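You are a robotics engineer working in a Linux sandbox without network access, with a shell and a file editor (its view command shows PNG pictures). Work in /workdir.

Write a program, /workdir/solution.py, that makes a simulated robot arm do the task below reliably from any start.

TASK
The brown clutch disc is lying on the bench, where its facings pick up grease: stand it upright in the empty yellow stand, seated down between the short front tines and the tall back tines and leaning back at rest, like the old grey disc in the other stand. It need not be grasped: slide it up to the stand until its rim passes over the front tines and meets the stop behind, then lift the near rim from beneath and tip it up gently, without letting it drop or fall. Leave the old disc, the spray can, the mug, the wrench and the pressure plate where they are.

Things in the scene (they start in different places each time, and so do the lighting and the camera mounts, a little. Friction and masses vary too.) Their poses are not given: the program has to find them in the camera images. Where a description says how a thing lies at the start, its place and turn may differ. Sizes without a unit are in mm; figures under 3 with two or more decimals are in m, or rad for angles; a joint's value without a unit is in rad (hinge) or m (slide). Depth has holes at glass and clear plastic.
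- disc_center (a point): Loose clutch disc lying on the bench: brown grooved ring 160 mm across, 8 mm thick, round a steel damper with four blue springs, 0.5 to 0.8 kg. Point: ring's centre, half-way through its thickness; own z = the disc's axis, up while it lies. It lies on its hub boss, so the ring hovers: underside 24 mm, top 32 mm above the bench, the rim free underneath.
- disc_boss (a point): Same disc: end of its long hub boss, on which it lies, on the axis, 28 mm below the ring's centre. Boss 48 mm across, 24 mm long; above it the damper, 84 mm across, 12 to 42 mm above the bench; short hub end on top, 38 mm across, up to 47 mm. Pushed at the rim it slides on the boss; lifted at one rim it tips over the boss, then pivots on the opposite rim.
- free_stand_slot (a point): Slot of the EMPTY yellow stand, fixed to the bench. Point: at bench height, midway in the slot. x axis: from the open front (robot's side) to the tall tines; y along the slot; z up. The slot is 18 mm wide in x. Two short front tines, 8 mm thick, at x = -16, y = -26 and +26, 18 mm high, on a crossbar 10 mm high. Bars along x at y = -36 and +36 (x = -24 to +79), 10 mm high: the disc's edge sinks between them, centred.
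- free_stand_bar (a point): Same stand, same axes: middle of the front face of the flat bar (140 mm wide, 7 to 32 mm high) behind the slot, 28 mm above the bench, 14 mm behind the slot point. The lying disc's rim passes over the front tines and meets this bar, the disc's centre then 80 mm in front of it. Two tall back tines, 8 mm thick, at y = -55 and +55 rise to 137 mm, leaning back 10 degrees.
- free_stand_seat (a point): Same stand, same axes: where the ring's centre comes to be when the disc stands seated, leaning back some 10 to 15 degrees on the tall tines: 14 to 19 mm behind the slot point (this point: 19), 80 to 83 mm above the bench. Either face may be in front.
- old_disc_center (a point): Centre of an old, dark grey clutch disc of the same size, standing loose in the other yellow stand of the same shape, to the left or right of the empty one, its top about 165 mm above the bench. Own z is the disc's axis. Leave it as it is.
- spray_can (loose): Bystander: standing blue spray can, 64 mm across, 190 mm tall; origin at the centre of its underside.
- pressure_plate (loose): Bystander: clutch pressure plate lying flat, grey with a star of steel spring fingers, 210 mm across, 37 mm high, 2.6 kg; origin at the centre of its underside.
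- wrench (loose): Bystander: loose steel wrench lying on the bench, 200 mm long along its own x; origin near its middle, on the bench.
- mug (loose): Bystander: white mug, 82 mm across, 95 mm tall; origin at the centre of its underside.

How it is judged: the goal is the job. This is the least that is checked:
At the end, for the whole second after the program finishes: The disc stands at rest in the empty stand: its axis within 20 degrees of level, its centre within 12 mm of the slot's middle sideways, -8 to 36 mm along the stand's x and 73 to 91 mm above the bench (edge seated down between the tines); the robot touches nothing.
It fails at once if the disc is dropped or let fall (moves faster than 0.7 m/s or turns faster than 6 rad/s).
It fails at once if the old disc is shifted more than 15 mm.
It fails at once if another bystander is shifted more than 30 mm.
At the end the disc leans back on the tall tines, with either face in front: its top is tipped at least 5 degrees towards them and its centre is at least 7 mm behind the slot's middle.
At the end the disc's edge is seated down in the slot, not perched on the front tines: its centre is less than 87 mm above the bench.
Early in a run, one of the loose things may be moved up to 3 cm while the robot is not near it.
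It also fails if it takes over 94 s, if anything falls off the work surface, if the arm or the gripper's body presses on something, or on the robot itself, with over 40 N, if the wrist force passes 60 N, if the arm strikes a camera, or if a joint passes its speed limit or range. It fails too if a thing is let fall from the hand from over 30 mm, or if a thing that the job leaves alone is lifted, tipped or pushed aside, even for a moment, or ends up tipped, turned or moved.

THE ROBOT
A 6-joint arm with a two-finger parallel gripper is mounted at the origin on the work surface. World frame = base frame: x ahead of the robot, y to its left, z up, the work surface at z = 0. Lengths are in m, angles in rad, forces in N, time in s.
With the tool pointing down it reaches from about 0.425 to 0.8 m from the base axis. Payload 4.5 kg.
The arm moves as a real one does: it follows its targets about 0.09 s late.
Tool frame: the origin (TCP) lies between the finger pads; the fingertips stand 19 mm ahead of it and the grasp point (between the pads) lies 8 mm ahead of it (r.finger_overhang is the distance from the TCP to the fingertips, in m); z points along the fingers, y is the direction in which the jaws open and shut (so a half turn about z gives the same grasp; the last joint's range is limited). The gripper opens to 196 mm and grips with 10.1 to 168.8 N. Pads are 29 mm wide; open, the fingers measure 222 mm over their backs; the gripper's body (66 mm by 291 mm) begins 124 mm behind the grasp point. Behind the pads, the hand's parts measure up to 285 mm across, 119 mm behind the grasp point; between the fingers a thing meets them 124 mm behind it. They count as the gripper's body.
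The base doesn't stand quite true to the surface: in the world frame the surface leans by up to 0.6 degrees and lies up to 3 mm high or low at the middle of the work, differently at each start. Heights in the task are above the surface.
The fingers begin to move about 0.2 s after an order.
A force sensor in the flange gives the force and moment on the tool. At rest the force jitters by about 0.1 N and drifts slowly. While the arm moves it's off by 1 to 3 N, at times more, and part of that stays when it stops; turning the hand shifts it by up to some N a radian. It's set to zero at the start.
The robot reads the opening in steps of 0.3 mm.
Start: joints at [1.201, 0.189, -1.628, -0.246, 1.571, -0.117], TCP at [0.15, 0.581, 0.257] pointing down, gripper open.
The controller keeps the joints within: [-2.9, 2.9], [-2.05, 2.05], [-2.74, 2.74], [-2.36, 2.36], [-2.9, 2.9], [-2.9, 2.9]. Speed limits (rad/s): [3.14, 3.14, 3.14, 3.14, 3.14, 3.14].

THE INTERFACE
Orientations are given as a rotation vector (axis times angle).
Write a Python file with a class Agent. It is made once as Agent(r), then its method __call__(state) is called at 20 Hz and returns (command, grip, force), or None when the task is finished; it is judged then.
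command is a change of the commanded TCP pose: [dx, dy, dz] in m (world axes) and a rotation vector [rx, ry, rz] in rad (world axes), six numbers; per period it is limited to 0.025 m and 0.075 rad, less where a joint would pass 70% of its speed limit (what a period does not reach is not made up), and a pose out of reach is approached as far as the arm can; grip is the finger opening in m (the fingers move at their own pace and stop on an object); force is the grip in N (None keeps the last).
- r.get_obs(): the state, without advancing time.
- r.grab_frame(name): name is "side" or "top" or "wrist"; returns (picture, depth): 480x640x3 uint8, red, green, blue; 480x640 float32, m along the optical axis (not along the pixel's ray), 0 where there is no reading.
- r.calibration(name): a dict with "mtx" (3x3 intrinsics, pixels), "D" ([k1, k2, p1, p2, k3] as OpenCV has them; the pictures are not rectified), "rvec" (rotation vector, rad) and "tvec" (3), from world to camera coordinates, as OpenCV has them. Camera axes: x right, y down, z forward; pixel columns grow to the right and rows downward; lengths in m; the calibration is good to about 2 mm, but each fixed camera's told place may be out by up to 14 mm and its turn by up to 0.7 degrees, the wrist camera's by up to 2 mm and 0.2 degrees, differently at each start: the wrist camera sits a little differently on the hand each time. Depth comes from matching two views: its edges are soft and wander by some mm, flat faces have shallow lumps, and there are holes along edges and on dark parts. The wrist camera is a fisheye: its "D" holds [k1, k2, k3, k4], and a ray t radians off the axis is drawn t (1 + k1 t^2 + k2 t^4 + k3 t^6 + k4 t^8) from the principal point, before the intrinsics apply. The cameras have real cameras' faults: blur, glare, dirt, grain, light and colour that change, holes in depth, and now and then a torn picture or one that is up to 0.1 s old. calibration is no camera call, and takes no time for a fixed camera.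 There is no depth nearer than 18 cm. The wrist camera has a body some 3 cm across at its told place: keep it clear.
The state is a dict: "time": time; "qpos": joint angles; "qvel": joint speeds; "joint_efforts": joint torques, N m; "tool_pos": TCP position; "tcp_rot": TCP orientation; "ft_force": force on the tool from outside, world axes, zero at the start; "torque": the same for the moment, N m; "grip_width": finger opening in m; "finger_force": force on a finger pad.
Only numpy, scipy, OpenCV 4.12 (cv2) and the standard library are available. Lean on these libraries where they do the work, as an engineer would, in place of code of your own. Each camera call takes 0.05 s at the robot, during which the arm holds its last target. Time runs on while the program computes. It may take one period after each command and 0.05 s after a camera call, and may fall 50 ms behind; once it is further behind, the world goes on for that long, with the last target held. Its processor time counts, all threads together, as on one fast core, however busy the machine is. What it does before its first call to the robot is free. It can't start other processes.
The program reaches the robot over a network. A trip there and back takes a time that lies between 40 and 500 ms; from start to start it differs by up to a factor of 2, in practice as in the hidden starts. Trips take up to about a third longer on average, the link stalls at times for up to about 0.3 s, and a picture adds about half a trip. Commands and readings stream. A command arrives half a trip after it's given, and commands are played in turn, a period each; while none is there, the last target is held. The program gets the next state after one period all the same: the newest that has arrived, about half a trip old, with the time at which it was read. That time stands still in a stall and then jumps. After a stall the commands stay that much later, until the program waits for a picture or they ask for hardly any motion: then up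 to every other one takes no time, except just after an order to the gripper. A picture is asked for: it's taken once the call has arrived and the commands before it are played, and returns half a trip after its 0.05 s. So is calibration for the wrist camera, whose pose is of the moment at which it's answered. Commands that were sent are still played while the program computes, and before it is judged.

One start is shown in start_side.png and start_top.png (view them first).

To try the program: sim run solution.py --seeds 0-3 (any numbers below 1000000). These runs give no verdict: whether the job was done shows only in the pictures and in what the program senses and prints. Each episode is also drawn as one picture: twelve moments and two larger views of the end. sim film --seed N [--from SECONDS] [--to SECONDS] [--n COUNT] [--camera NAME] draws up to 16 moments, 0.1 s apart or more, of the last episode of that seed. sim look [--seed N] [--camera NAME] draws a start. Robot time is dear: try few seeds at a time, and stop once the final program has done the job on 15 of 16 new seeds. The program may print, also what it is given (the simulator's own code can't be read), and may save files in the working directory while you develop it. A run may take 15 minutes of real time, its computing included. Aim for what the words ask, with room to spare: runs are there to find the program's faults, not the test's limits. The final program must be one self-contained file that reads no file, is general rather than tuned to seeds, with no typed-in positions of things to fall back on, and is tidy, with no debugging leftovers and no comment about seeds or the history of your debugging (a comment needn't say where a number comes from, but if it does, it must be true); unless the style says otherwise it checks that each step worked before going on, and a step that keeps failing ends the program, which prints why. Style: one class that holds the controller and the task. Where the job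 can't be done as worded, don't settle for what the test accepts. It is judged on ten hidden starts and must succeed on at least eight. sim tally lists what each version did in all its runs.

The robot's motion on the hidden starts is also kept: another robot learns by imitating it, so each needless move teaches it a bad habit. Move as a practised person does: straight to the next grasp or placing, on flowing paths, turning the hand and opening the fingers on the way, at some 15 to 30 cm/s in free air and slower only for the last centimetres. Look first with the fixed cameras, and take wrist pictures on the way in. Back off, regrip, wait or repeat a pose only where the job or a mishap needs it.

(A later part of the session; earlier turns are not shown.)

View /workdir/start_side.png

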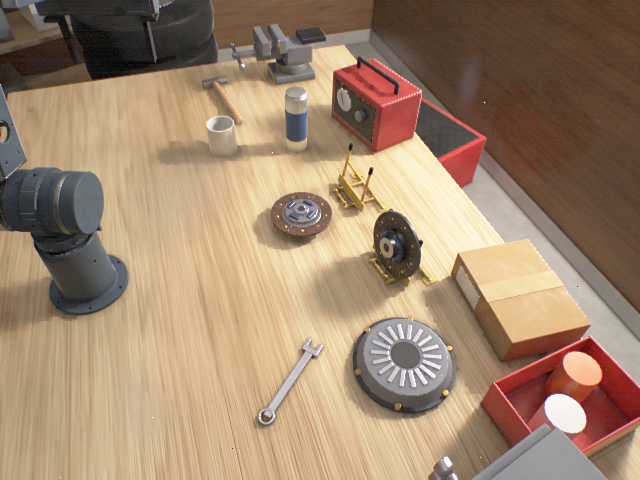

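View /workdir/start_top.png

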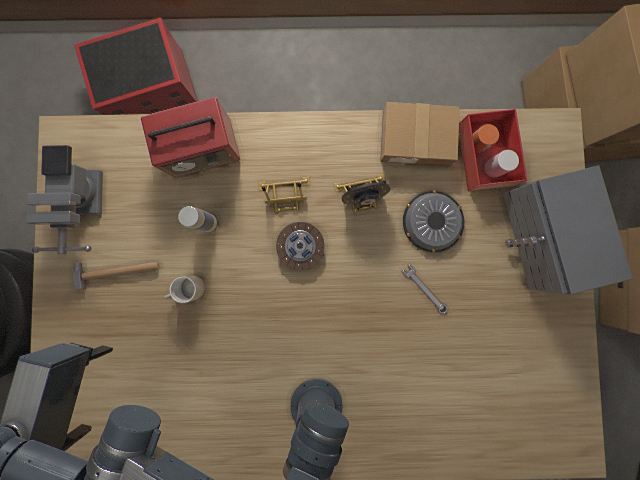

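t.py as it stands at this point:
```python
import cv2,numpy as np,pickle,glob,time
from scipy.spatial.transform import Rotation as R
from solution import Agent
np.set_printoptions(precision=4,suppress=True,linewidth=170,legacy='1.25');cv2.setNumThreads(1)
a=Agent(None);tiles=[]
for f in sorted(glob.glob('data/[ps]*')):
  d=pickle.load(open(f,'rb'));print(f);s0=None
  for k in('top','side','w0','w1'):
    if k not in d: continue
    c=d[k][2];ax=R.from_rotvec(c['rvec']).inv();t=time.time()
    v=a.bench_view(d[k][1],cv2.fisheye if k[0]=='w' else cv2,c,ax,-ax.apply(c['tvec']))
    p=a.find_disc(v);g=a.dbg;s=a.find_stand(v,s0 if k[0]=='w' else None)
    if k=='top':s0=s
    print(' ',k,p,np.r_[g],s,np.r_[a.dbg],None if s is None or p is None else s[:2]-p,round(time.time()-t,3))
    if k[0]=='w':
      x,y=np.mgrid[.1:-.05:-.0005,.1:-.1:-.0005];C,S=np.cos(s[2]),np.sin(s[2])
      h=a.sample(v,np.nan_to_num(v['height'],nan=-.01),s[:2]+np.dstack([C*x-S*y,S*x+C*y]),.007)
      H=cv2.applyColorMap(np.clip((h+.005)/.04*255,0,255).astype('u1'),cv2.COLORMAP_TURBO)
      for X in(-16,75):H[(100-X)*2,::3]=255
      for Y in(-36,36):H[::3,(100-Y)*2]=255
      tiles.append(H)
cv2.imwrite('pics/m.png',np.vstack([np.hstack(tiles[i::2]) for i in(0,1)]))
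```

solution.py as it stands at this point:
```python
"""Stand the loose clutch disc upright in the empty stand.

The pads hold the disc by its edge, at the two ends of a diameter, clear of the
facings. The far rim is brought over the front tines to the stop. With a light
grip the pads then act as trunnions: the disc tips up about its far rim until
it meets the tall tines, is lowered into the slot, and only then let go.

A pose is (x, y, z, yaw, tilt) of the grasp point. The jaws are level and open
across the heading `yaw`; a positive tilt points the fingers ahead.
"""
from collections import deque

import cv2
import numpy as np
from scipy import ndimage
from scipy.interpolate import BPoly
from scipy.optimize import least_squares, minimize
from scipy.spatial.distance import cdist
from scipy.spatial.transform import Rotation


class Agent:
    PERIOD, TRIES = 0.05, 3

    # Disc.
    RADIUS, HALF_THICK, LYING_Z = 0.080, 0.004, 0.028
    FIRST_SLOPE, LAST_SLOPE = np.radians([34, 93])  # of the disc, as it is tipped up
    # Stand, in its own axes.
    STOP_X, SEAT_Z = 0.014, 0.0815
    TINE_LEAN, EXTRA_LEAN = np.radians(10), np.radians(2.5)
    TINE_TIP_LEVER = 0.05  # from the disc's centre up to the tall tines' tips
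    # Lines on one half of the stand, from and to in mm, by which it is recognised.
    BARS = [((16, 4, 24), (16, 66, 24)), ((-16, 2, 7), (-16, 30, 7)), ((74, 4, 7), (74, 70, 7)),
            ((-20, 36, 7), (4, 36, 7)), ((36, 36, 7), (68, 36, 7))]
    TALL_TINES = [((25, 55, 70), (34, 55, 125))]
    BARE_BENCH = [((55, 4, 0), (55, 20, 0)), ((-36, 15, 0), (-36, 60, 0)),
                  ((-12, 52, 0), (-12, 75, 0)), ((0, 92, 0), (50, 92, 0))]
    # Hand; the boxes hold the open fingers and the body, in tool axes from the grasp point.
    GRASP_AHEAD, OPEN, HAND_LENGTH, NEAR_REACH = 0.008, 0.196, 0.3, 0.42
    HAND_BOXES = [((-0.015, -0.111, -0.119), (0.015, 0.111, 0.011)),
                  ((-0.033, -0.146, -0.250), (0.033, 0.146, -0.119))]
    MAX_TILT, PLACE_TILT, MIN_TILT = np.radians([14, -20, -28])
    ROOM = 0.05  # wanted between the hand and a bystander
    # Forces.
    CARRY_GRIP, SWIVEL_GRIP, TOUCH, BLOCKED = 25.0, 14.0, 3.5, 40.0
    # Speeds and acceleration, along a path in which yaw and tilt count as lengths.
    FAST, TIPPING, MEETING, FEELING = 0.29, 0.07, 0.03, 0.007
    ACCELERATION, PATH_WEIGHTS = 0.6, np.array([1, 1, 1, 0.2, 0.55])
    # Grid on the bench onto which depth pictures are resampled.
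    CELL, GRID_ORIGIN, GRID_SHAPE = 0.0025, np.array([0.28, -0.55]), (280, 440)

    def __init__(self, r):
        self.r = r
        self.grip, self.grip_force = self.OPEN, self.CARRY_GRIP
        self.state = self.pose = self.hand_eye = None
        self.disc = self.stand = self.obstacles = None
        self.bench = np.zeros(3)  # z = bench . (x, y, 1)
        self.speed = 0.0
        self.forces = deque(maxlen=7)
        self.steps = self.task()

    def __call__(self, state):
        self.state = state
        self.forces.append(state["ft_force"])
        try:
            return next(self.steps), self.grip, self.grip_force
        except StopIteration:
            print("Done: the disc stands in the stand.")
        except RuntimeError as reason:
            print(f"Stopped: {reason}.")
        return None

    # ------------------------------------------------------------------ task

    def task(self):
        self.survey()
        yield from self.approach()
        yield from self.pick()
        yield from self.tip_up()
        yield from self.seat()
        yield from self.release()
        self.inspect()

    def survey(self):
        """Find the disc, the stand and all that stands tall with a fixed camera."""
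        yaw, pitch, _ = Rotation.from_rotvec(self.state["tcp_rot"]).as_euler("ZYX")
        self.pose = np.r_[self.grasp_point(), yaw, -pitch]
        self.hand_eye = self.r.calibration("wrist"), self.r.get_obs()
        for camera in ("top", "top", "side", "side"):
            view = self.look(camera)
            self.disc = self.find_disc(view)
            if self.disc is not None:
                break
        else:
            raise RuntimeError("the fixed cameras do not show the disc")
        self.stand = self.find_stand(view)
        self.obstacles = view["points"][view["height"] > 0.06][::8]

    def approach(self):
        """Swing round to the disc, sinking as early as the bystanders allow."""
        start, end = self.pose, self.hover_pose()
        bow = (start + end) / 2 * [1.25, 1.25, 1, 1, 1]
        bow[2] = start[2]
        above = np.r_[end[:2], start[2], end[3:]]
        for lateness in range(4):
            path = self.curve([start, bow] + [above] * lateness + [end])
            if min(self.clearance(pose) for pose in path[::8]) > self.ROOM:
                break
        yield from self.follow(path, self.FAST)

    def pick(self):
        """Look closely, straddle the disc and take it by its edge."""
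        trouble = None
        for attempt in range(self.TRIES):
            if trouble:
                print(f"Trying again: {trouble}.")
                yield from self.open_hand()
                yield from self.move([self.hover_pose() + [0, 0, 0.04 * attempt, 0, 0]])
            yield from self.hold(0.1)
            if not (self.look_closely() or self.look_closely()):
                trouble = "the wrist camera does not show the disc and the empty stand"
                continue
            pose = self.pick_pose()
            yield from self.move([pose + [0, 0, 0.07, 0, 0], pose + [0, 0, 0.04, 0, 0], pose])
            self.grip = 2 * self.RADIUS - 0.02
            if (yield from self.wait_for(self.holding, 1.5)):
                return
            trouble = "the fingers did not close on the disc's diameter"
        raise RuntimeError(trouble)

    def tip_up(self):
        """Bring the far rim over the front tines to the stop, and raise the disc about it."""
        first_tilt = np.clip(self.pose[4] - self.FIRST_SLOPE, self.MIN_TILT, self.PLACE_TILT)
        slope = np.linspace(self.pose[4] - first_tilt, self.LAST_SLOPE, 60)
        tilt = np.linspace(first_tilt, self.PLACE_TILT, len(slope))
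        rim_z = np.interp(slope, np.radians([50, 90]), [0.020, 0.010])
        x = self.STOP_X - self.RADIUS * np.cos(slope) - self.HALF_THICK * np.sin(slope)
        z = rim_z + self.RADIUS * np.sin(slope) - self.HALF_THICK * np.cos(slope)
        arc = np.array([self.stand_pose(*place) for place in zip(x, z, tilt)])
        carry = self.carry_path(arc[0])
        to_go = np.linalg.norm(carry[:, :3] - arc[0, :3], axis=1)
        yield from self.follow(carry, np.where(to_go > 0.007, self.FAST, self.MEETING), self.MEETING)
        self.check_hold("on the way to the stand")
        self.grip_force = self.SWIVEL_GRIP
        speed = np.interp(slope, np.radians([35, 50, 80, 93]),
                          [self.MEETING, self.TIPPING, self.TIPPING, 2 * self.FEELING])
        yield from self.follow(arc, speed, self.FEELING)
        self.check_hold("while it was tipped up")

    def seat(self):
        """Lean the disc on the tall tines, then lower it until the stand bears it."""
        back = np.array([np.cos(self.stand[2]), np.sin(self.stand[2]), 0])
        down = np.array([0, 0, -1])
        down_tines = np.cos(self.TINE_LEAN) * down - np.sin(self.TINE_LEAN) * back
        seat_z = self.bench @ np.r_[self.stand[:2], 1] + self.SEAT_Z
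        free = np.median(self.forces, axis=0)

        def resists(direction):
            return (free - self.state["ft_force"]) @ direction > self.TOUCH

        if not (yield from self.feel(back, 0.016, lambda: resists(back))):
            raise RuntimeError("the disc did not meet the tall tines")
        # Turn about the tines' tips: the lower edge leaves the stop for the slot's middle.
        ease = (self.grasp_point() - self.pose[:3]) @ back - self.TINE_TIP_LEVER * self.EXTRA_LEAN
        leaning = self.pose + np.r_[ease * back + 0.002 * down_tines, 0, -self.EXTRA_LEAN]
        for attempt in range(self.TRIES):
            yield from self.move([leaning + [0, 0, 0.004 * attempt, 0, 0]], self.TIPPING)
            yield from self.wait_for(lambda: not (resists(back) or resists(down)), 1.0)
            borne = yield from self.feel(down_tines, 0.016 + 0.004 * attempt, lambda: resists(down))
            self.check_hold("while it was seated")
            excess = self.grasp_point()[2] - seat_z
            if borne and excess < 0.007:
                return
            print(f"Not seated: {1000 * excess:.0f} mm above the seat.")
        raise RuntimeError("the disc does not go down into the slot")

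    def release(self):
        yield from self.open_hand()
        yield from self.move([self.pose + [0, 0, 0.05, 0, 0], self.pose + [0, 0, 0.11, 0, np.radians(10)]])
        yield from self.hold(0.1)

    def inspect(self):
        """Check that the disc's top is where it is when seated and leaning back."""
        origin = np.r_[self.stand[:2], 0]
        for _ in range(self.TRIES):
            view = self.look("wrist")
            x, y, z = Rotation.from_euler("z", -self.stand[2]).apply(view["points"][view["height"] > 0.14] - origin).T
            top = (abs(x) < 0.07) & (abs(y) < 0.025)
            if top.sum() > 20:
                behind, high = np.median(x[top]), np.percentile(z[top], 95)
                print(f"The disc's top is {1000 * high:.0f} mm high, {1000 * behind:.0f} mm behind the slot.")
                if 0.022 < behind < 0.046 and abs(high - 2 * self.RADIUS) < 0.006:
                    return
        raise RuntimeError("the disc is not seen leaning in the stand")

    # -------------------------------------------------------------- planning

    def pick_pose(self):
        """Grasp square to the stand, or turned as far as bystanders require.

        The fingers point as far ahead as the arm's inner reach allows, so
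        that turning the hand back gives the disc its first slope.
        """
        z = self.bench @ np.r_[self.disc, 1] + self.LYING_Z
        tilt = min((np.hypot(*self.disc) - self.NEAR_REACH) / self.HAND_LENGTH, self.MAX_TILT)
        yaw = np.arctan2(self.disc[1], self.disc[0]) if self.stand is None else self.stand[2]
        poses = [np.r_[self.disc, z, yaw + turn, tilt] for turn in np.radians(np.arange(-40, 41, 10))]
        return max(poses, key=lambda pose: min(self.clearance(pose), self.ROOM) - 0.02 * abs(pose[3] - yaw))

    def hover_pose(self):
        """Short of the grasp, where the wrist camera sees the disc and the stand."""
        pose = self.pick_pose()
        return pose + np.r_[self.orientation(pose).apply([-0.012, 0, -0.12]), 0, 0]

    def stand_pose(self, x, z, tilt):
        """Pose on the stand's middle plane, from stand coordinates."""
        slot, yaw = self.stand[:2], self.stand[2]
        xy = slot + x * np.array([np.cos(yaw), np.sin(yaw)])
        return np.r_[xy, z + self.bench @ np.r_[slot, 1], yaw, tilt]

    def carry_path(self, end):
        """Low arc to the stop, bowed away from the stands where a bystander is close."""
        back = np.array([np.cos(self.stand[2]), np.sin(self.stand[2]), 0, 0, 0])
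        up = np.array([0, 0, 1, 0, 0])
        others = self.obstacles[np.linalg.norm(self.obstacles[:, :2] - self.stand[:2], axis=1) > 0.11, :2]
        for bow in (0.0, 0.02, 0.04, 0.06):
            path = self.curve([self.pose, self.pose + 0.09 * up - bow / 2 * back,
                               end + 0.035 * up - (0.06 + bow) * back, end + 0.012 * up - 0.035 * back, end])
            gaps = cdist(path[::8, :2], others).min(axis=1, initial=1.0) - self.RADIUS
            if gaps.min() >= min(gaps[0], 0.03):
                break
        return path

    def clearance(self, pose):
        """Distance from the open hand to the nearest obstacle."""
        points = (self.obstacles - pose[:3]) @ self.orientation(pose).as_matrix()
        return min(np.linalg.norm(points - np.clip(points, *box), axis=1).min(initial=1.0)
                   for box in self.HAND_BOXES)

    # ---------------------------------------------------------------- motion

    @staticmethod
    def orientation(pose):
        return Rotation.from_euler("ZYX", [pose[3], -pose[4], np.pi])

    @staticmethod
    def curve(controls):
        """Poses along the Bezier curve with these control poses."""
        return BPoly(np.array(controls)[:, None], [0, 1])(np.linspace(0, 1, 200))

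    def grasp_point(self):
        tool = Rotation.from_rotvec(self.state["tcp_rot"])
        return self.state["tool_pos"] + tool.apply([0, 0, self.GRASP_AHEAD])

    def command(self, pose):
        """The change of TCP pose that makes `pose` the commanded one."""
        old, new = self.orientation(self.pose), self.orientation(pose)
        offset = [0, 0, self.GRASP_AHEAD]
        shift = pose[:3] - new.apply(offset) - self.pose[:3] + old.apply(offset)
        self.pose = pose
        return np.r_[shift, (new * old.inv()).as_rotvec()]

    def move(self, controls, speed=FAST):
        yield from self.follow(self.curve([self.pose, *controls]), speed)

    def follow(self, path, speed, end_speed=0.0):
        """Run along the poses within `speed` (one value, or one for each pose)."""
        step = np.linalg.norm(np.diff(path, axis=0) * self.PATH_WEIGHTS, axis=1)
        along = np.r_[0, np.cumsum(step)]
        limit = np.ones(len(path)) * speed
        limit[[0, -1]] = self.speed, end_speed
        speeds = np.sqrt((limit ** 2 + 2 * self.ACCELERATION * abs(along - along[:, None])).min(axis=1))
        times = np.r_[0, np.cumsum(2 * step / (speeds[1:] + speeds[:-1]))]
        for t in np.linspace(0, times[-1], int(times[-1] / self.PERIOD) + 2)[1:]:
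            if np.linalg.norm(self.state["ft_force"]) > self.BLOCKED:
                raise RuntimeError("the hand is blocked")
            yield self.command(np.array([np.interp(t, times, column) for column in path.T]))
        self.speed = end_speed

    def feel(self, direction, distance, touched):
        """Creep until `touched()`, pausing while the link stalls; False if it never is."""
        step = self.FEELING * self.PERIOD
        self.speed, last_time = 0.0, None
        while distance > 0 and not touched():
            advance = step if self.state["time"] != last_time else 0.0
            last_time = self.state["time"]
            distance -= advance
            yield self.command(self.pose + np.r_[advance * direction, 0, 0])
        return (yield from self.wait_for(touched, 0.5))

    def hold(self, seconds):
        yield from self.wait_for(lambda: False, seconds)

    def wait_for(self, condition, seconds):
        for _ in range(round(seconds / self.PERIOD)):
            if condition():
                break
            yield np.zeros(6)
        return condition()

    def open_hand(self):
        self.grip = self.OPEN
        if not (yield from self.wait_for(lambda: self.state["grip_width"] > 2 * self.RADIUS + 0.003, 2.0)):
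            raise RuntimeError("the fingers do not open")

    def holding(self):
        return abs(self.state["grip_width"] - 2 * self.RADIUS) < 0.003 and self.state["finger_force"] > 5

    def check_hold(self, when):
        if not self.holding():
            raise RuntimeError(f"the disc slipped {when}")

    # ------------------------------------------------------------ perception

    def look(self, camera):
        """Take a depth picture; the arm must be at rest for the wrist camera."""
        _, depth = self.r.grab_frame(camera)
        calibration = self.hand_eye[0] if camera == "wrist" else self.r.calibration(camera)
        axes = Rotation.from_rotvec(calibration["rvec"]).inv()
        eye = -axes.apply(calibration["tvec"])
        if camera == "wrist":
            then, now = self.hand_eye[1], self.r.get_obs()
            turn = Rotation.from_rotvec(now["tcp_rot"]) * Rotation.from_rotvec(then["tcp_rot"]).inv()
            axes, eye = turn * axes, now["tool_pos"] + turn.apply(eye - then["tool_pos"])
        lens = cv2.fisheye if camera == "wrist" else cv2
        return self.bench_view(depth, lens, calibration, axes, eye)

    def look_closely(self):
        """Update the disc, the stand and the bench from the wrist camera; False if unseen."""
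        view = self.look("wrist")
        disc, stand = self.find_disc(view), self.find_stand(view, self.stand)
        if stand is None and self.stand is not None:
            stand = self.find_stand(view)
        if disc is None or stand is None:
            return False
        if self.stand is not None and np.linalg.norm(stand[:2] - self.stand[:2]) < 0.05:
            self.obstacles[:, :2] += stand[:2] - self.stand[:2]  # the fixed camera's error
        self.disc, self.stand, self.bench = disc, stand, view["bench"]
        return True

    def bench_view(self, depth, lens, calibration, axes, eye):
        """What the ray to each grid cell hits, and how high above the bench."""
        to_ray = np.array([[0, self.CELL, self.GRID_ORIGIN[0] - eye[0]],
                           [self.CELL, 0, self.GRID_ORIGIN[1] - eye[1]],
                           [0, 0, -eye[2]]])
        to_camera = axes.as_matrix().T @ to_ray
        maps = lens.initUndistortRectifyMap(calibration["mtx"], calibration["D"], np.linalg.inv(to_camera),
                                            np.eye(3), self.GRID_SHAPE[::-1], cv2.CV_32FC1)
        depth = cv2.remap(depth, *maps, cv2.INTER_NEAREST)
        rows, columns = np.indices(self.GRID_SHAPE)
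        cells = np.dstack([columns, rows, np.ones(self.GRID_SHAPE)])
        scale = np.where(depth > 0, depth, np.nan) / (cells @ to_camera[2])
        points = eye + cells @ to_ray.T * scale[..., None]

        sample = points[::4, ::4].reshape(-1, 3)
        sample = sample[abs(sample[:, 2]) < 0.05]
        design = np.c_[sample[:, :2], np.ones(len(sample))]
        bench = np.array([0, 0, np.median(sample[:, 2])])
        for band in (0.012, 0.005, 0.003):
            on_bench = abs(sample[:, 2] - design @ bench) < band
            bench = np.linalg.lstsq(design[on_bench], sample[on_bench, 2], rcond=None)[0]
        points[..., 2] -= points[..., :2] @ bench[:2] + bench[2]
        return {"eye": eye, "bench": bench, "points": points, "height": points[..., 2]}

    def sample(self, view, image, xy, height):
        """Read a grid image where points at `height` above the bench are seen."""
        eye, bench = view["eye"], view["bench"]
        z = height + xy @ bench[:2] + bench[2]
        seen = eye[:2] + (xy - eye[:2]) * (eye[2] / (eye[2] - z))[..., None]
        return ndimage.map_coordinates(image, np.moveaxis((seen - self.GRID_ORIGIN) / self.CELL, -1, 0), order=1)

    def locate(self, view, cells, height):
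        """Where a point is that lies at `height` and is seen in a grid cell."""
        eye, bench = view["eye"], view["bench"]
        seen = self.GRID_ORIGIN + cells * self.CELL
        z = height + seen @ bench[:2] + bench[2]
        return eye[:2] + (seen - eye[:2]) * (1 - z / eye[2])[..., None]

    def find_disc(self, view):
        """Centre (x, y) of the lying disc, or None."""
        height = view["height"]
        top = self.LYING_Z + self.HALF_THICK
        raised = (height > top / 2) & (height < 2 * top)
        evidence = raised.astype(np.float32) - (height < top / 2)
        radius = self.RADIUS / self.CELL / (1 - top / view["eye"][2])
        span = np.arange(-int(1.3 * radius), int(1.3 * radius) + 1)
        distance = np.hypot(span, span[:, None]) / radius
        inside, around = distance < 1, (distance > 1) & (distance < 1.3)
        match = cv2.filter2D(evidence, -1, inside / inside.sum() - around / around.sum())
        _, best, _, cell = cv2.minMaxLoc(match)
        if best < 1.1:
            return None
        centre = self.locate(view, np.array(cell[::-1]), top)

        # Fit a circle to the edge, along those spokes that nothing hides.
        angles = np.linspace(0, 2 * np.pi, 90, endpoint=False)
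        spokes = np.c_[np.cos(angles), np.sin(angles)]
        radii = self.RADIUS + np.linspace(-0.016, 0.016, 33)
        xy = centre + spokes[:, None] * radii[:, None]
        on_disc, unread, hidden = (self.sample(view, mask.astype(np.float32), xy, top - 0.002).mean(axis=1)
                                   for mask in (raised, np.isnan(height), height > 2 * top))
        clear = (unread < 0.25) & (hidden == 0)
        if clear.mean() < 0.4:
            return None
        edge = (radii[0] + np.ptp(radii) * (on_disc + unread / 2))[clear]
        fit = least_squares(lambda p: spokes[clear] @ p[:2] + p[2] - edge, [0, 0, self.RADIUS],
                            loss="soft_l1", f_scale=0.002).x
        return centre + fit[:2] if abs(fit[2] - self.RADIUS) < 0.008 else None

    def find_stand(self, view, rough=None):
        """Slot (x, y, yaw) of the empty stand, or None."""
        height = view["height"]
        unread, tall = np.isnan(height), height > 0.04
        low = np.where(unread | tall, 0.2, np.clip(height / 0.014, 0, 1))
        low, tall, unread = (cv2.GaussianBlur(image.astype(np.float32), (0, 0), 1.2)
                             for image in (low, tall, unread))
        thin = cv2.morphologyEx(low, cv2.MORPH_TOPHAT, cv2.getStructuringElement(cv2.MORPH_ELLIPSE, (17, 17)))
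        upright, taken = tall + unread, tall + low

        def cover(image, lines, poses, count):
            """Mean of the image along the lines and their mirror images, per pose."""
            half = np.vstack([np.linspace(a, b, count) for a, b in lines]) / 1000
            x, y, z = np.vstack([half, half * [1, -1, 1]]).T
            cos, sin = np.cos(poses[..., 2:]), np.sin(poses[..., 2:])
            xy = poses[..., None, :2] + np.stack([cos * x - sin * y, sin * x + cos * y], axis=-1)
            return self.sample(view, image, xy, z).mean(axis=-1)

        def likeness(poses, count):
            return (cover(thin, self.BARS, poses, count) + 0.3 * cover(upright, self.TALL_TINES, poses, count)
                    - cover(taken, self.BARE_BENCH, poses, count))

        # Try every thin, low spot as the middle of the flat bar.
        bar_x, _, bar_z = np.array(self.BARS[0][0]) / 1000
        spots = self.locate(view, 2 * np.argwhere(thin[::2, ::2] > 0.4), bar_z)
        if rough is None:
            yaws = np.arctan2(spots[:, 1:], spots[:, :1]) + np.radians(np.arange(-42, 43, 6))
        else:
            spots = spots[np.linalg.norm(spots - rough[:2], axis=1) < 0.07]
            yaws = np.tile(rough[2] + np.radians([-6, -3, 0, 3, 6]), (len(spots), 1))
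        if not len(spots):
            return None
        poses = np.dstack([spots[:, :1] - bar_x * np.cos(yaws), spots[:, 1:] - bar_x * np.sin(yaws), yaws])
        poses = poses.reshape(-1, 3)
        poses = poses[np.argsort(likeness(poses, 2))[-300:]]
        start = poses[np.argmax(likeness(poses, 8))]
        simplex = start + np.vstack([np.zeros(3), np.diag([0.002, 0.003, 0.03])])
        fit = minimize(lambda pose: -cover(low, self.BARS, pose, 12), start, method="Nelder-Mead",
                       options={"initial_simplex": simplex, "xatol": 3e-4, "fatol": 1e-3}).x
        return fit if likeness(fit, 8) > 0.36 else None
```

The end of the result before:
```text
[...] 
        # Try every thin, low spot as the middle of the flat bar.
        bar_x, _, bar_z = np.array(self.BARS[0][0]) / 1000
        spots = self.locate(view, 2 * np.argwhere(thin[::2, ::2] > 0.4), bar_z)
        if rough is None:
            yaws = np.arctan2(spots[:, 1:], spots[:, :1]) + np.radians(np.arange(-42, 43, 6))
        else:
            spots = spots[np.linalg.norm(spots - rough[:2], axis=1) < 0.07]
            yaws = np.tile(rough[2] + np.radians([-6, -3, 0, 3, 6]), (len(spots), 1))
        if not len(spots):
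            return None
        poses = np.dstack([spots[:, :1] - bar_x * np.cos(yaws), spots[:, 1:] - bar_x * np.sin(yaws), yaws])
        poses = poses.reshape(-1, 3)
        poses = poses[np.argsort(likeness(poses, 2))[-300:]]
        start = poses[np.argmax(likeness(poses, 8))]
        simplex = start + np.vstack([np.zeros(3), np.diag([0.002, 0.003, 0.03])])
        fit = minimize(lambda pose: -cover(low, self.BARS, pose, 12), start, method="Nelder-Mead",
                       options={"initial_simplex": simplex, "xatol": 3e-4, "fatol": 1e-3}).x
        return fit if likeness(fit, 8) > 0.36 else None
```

```bash
cd /workdir; python3 - <<'E'
s=open('solution.py').read()
i=s.index('        first_tilt = np.clip');j=s.index('        to_go =')
s=s[:i]+'''        usual_tilt = np.clip(self.pose[4] - self.FIRST_SLOPE, self.MIN_TILT, self.PLACE_TILT)
        slope, arc = max((self.tipping_arc(tilt) for tilt in (usual_tilt, self.MIN_TILT)),
                         key=lambda plan: min(self.ROOM, *map(self.clearance, plan[1][:30:5])))
        carry = self.carry_path(arc[0])
'''+s[j:]
s=s.replace('''    def carry_path(''','''    def tipping_arc(self, first_tilt):
        """The disc's slopes, and the poses that keep its far rim on the stop as it rises."""
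        slope = np.linspace(self.pose[4] - first_tilt, self.LAST_SLOPE, 60)
        tilt = np.linspace(first_tilt, self.PLACE_TILT, len(slope))
        rim_z = np.interp(slope, np.radians([50, 90]), [0.020, 0.010])
        x = self.STOP_X - self.RADIUS * np.cos(slope) - self.HALF_THICK * np.sin(slope)
        z = rim_z + self.RADIUS * np.sin(slope) - self.HALF_THICK * np.cos(slope)
        return slope, np.array([self.stand_pose(*place) for place in zip(x, z, tilt)])

    def carry_path(''')
s=s.replace('''        others = self.obstacles[np.linalg.norm(self.obstacles[:, :2] - self.stand[:2], axis=1) > 0.11, :2]
''','').replace("cdist(path[::8, :2], others)","cdist(path[::8, :2], self.obstacles[:, :2])")
s=s.replace('''camera's error
''','''camera's error
        self.obstacles = self.obstacles[np.linalg.norm(self.obstacles[:, :2] - stand[:2], axis=1) > 0.11]
''')
s=s.replace('''            yield from self.hold(0.1)
            if not (self.look_closely() or self.look_closely()):''','''            yield from self.hold(0.15)
            if not any(self.look_closely() for _ in range(2)):''')
s=s.replace('''            x, y, z = Rotation.from_euler("z", -self.stand[2]).apply(view["points"][view["height"] > 0.14] - origin).T
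''','''            x, y, z = ((view["points"][view["height"] > 0.14] - origin) @ axes).T
''').replace('''        origin = np.r_[self.stand[:2], 0]
''','''        origin, axes = np.r_[self.stand[:2], 0], Rotation.from_euler("z", self.stand[2]).as_matrix()
''')
open('solution.py','w').write(s)
E
cat > t3.py <<'E'
import cv2,numpy as np,pickle,glob
from scipy.spatial.transform import Rotation as R
from solution import Agent
for f in sorted(glob.glob('data/[ps]*')):
    d=pickle.load(open(f,'rb'));a=Agent(None);c=d['top'][2];ax=R.from_rotvec(c['rvec']).inv()
    v=a.bench_view(d['top'][1],cv2,c,ax,-ax.apply(c['tvec']));a.disc=a.find_disc(v);a.stand=a.find_stand(v);a.obstacles=v['points'][v['height']>.06][::8]
    a.pose=np.array([.15,.581,.249,1.318,0]);a.state=dict(ft_force=np.zeros(3),grip_width=.16,finger_force=10)
    A=[a.clearance(a.pose) for _ in a.approach()];a.look=lambda n:v;a.look_closely();a.bench=np.zeros(3)
    a.pose=p=a.pick_pose();B=[a.pose for _ in a.tip_up()];C=[a.clearance(b) for b in B]
    print(f,np.round([min(A),a.clearance(p),p[3]-a.stand[2],min(C),np.argmin(C)/len(C),np.degrees(min(b[4] for b in B))],3).tolist())
E
python3 t3.py; python3 ext.py | grep q3
```

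```text
data/p1_25786.pkl [0.135, 0.187, 0.0, 0.081, 0.459, -20.852]
data/p1_49619.pkl [0.074, 0.068, 0.0, 0.017, 0.369, -28.0]
data/p1_61064.pkl [0.102, 0.145, 0.0, 0.057, 0.987, -23.87]
data/start_38512.pkl [0.127, 0.16, 0.0, 0.046, 0.986, -20.0]
data/start_44859.pkl [0.078, 0.077, 0.0, 0.052, 0.566, -20.0]
data/start_55736.pkl [0.15, 0.181, 0.0, 0.06, 0.471, -27.65]
data/start_7197.pkl [0.13, 0.189, 0.0, 0.044, 0.542, -20.0]
(0.42, 0) 59 v 0.21019108280254778 q3 -2.38 -1.63 q4 -0.6
(0.42, 0) 93 v 0.44585987261146504 q3 -2.57 -0.66 q4 -1.23
(0.45, -0.05) 62 v 0.22292993630573252 q3 -2.46 -1.63 q4 -0.8
(0.45, -0.05) 85 v 0.4522292993630573 q3 -2.58 -1.22 q4 -1.45
(0.49, 0) 60 v 0.21019108280254778 q3 -2.57 -1.63 q4 -1.11
(0.49, 0) 72 v 0.535031847133758 q3 -2.59 -1.15 q4 -1.75
(0.56, 0.15) 56 v 0.178343949044586 q3 -2.35 -1.63 q4 -1.17
(0.56, 0.15) 80 v 0.36305732484076436 q3 -2.31 -0.82 q4 -1.58
(0.54, 0.1) 58 v 0.178343949044586 q3 -2.43 -1.63 q4 -1.19
(0.54, 0.1) 71 v 0.5031847133757962 q3 -2.4 -1.08 q4 -1.65
(0.53, 0.16) 55 v 0.17197452229299362 q3 -2.38 -1.63 q4 -1.15
(0.53, 0.16) 77 v 0.375796178343949 q3 -2.37 -1.15 q4 -1.59
```

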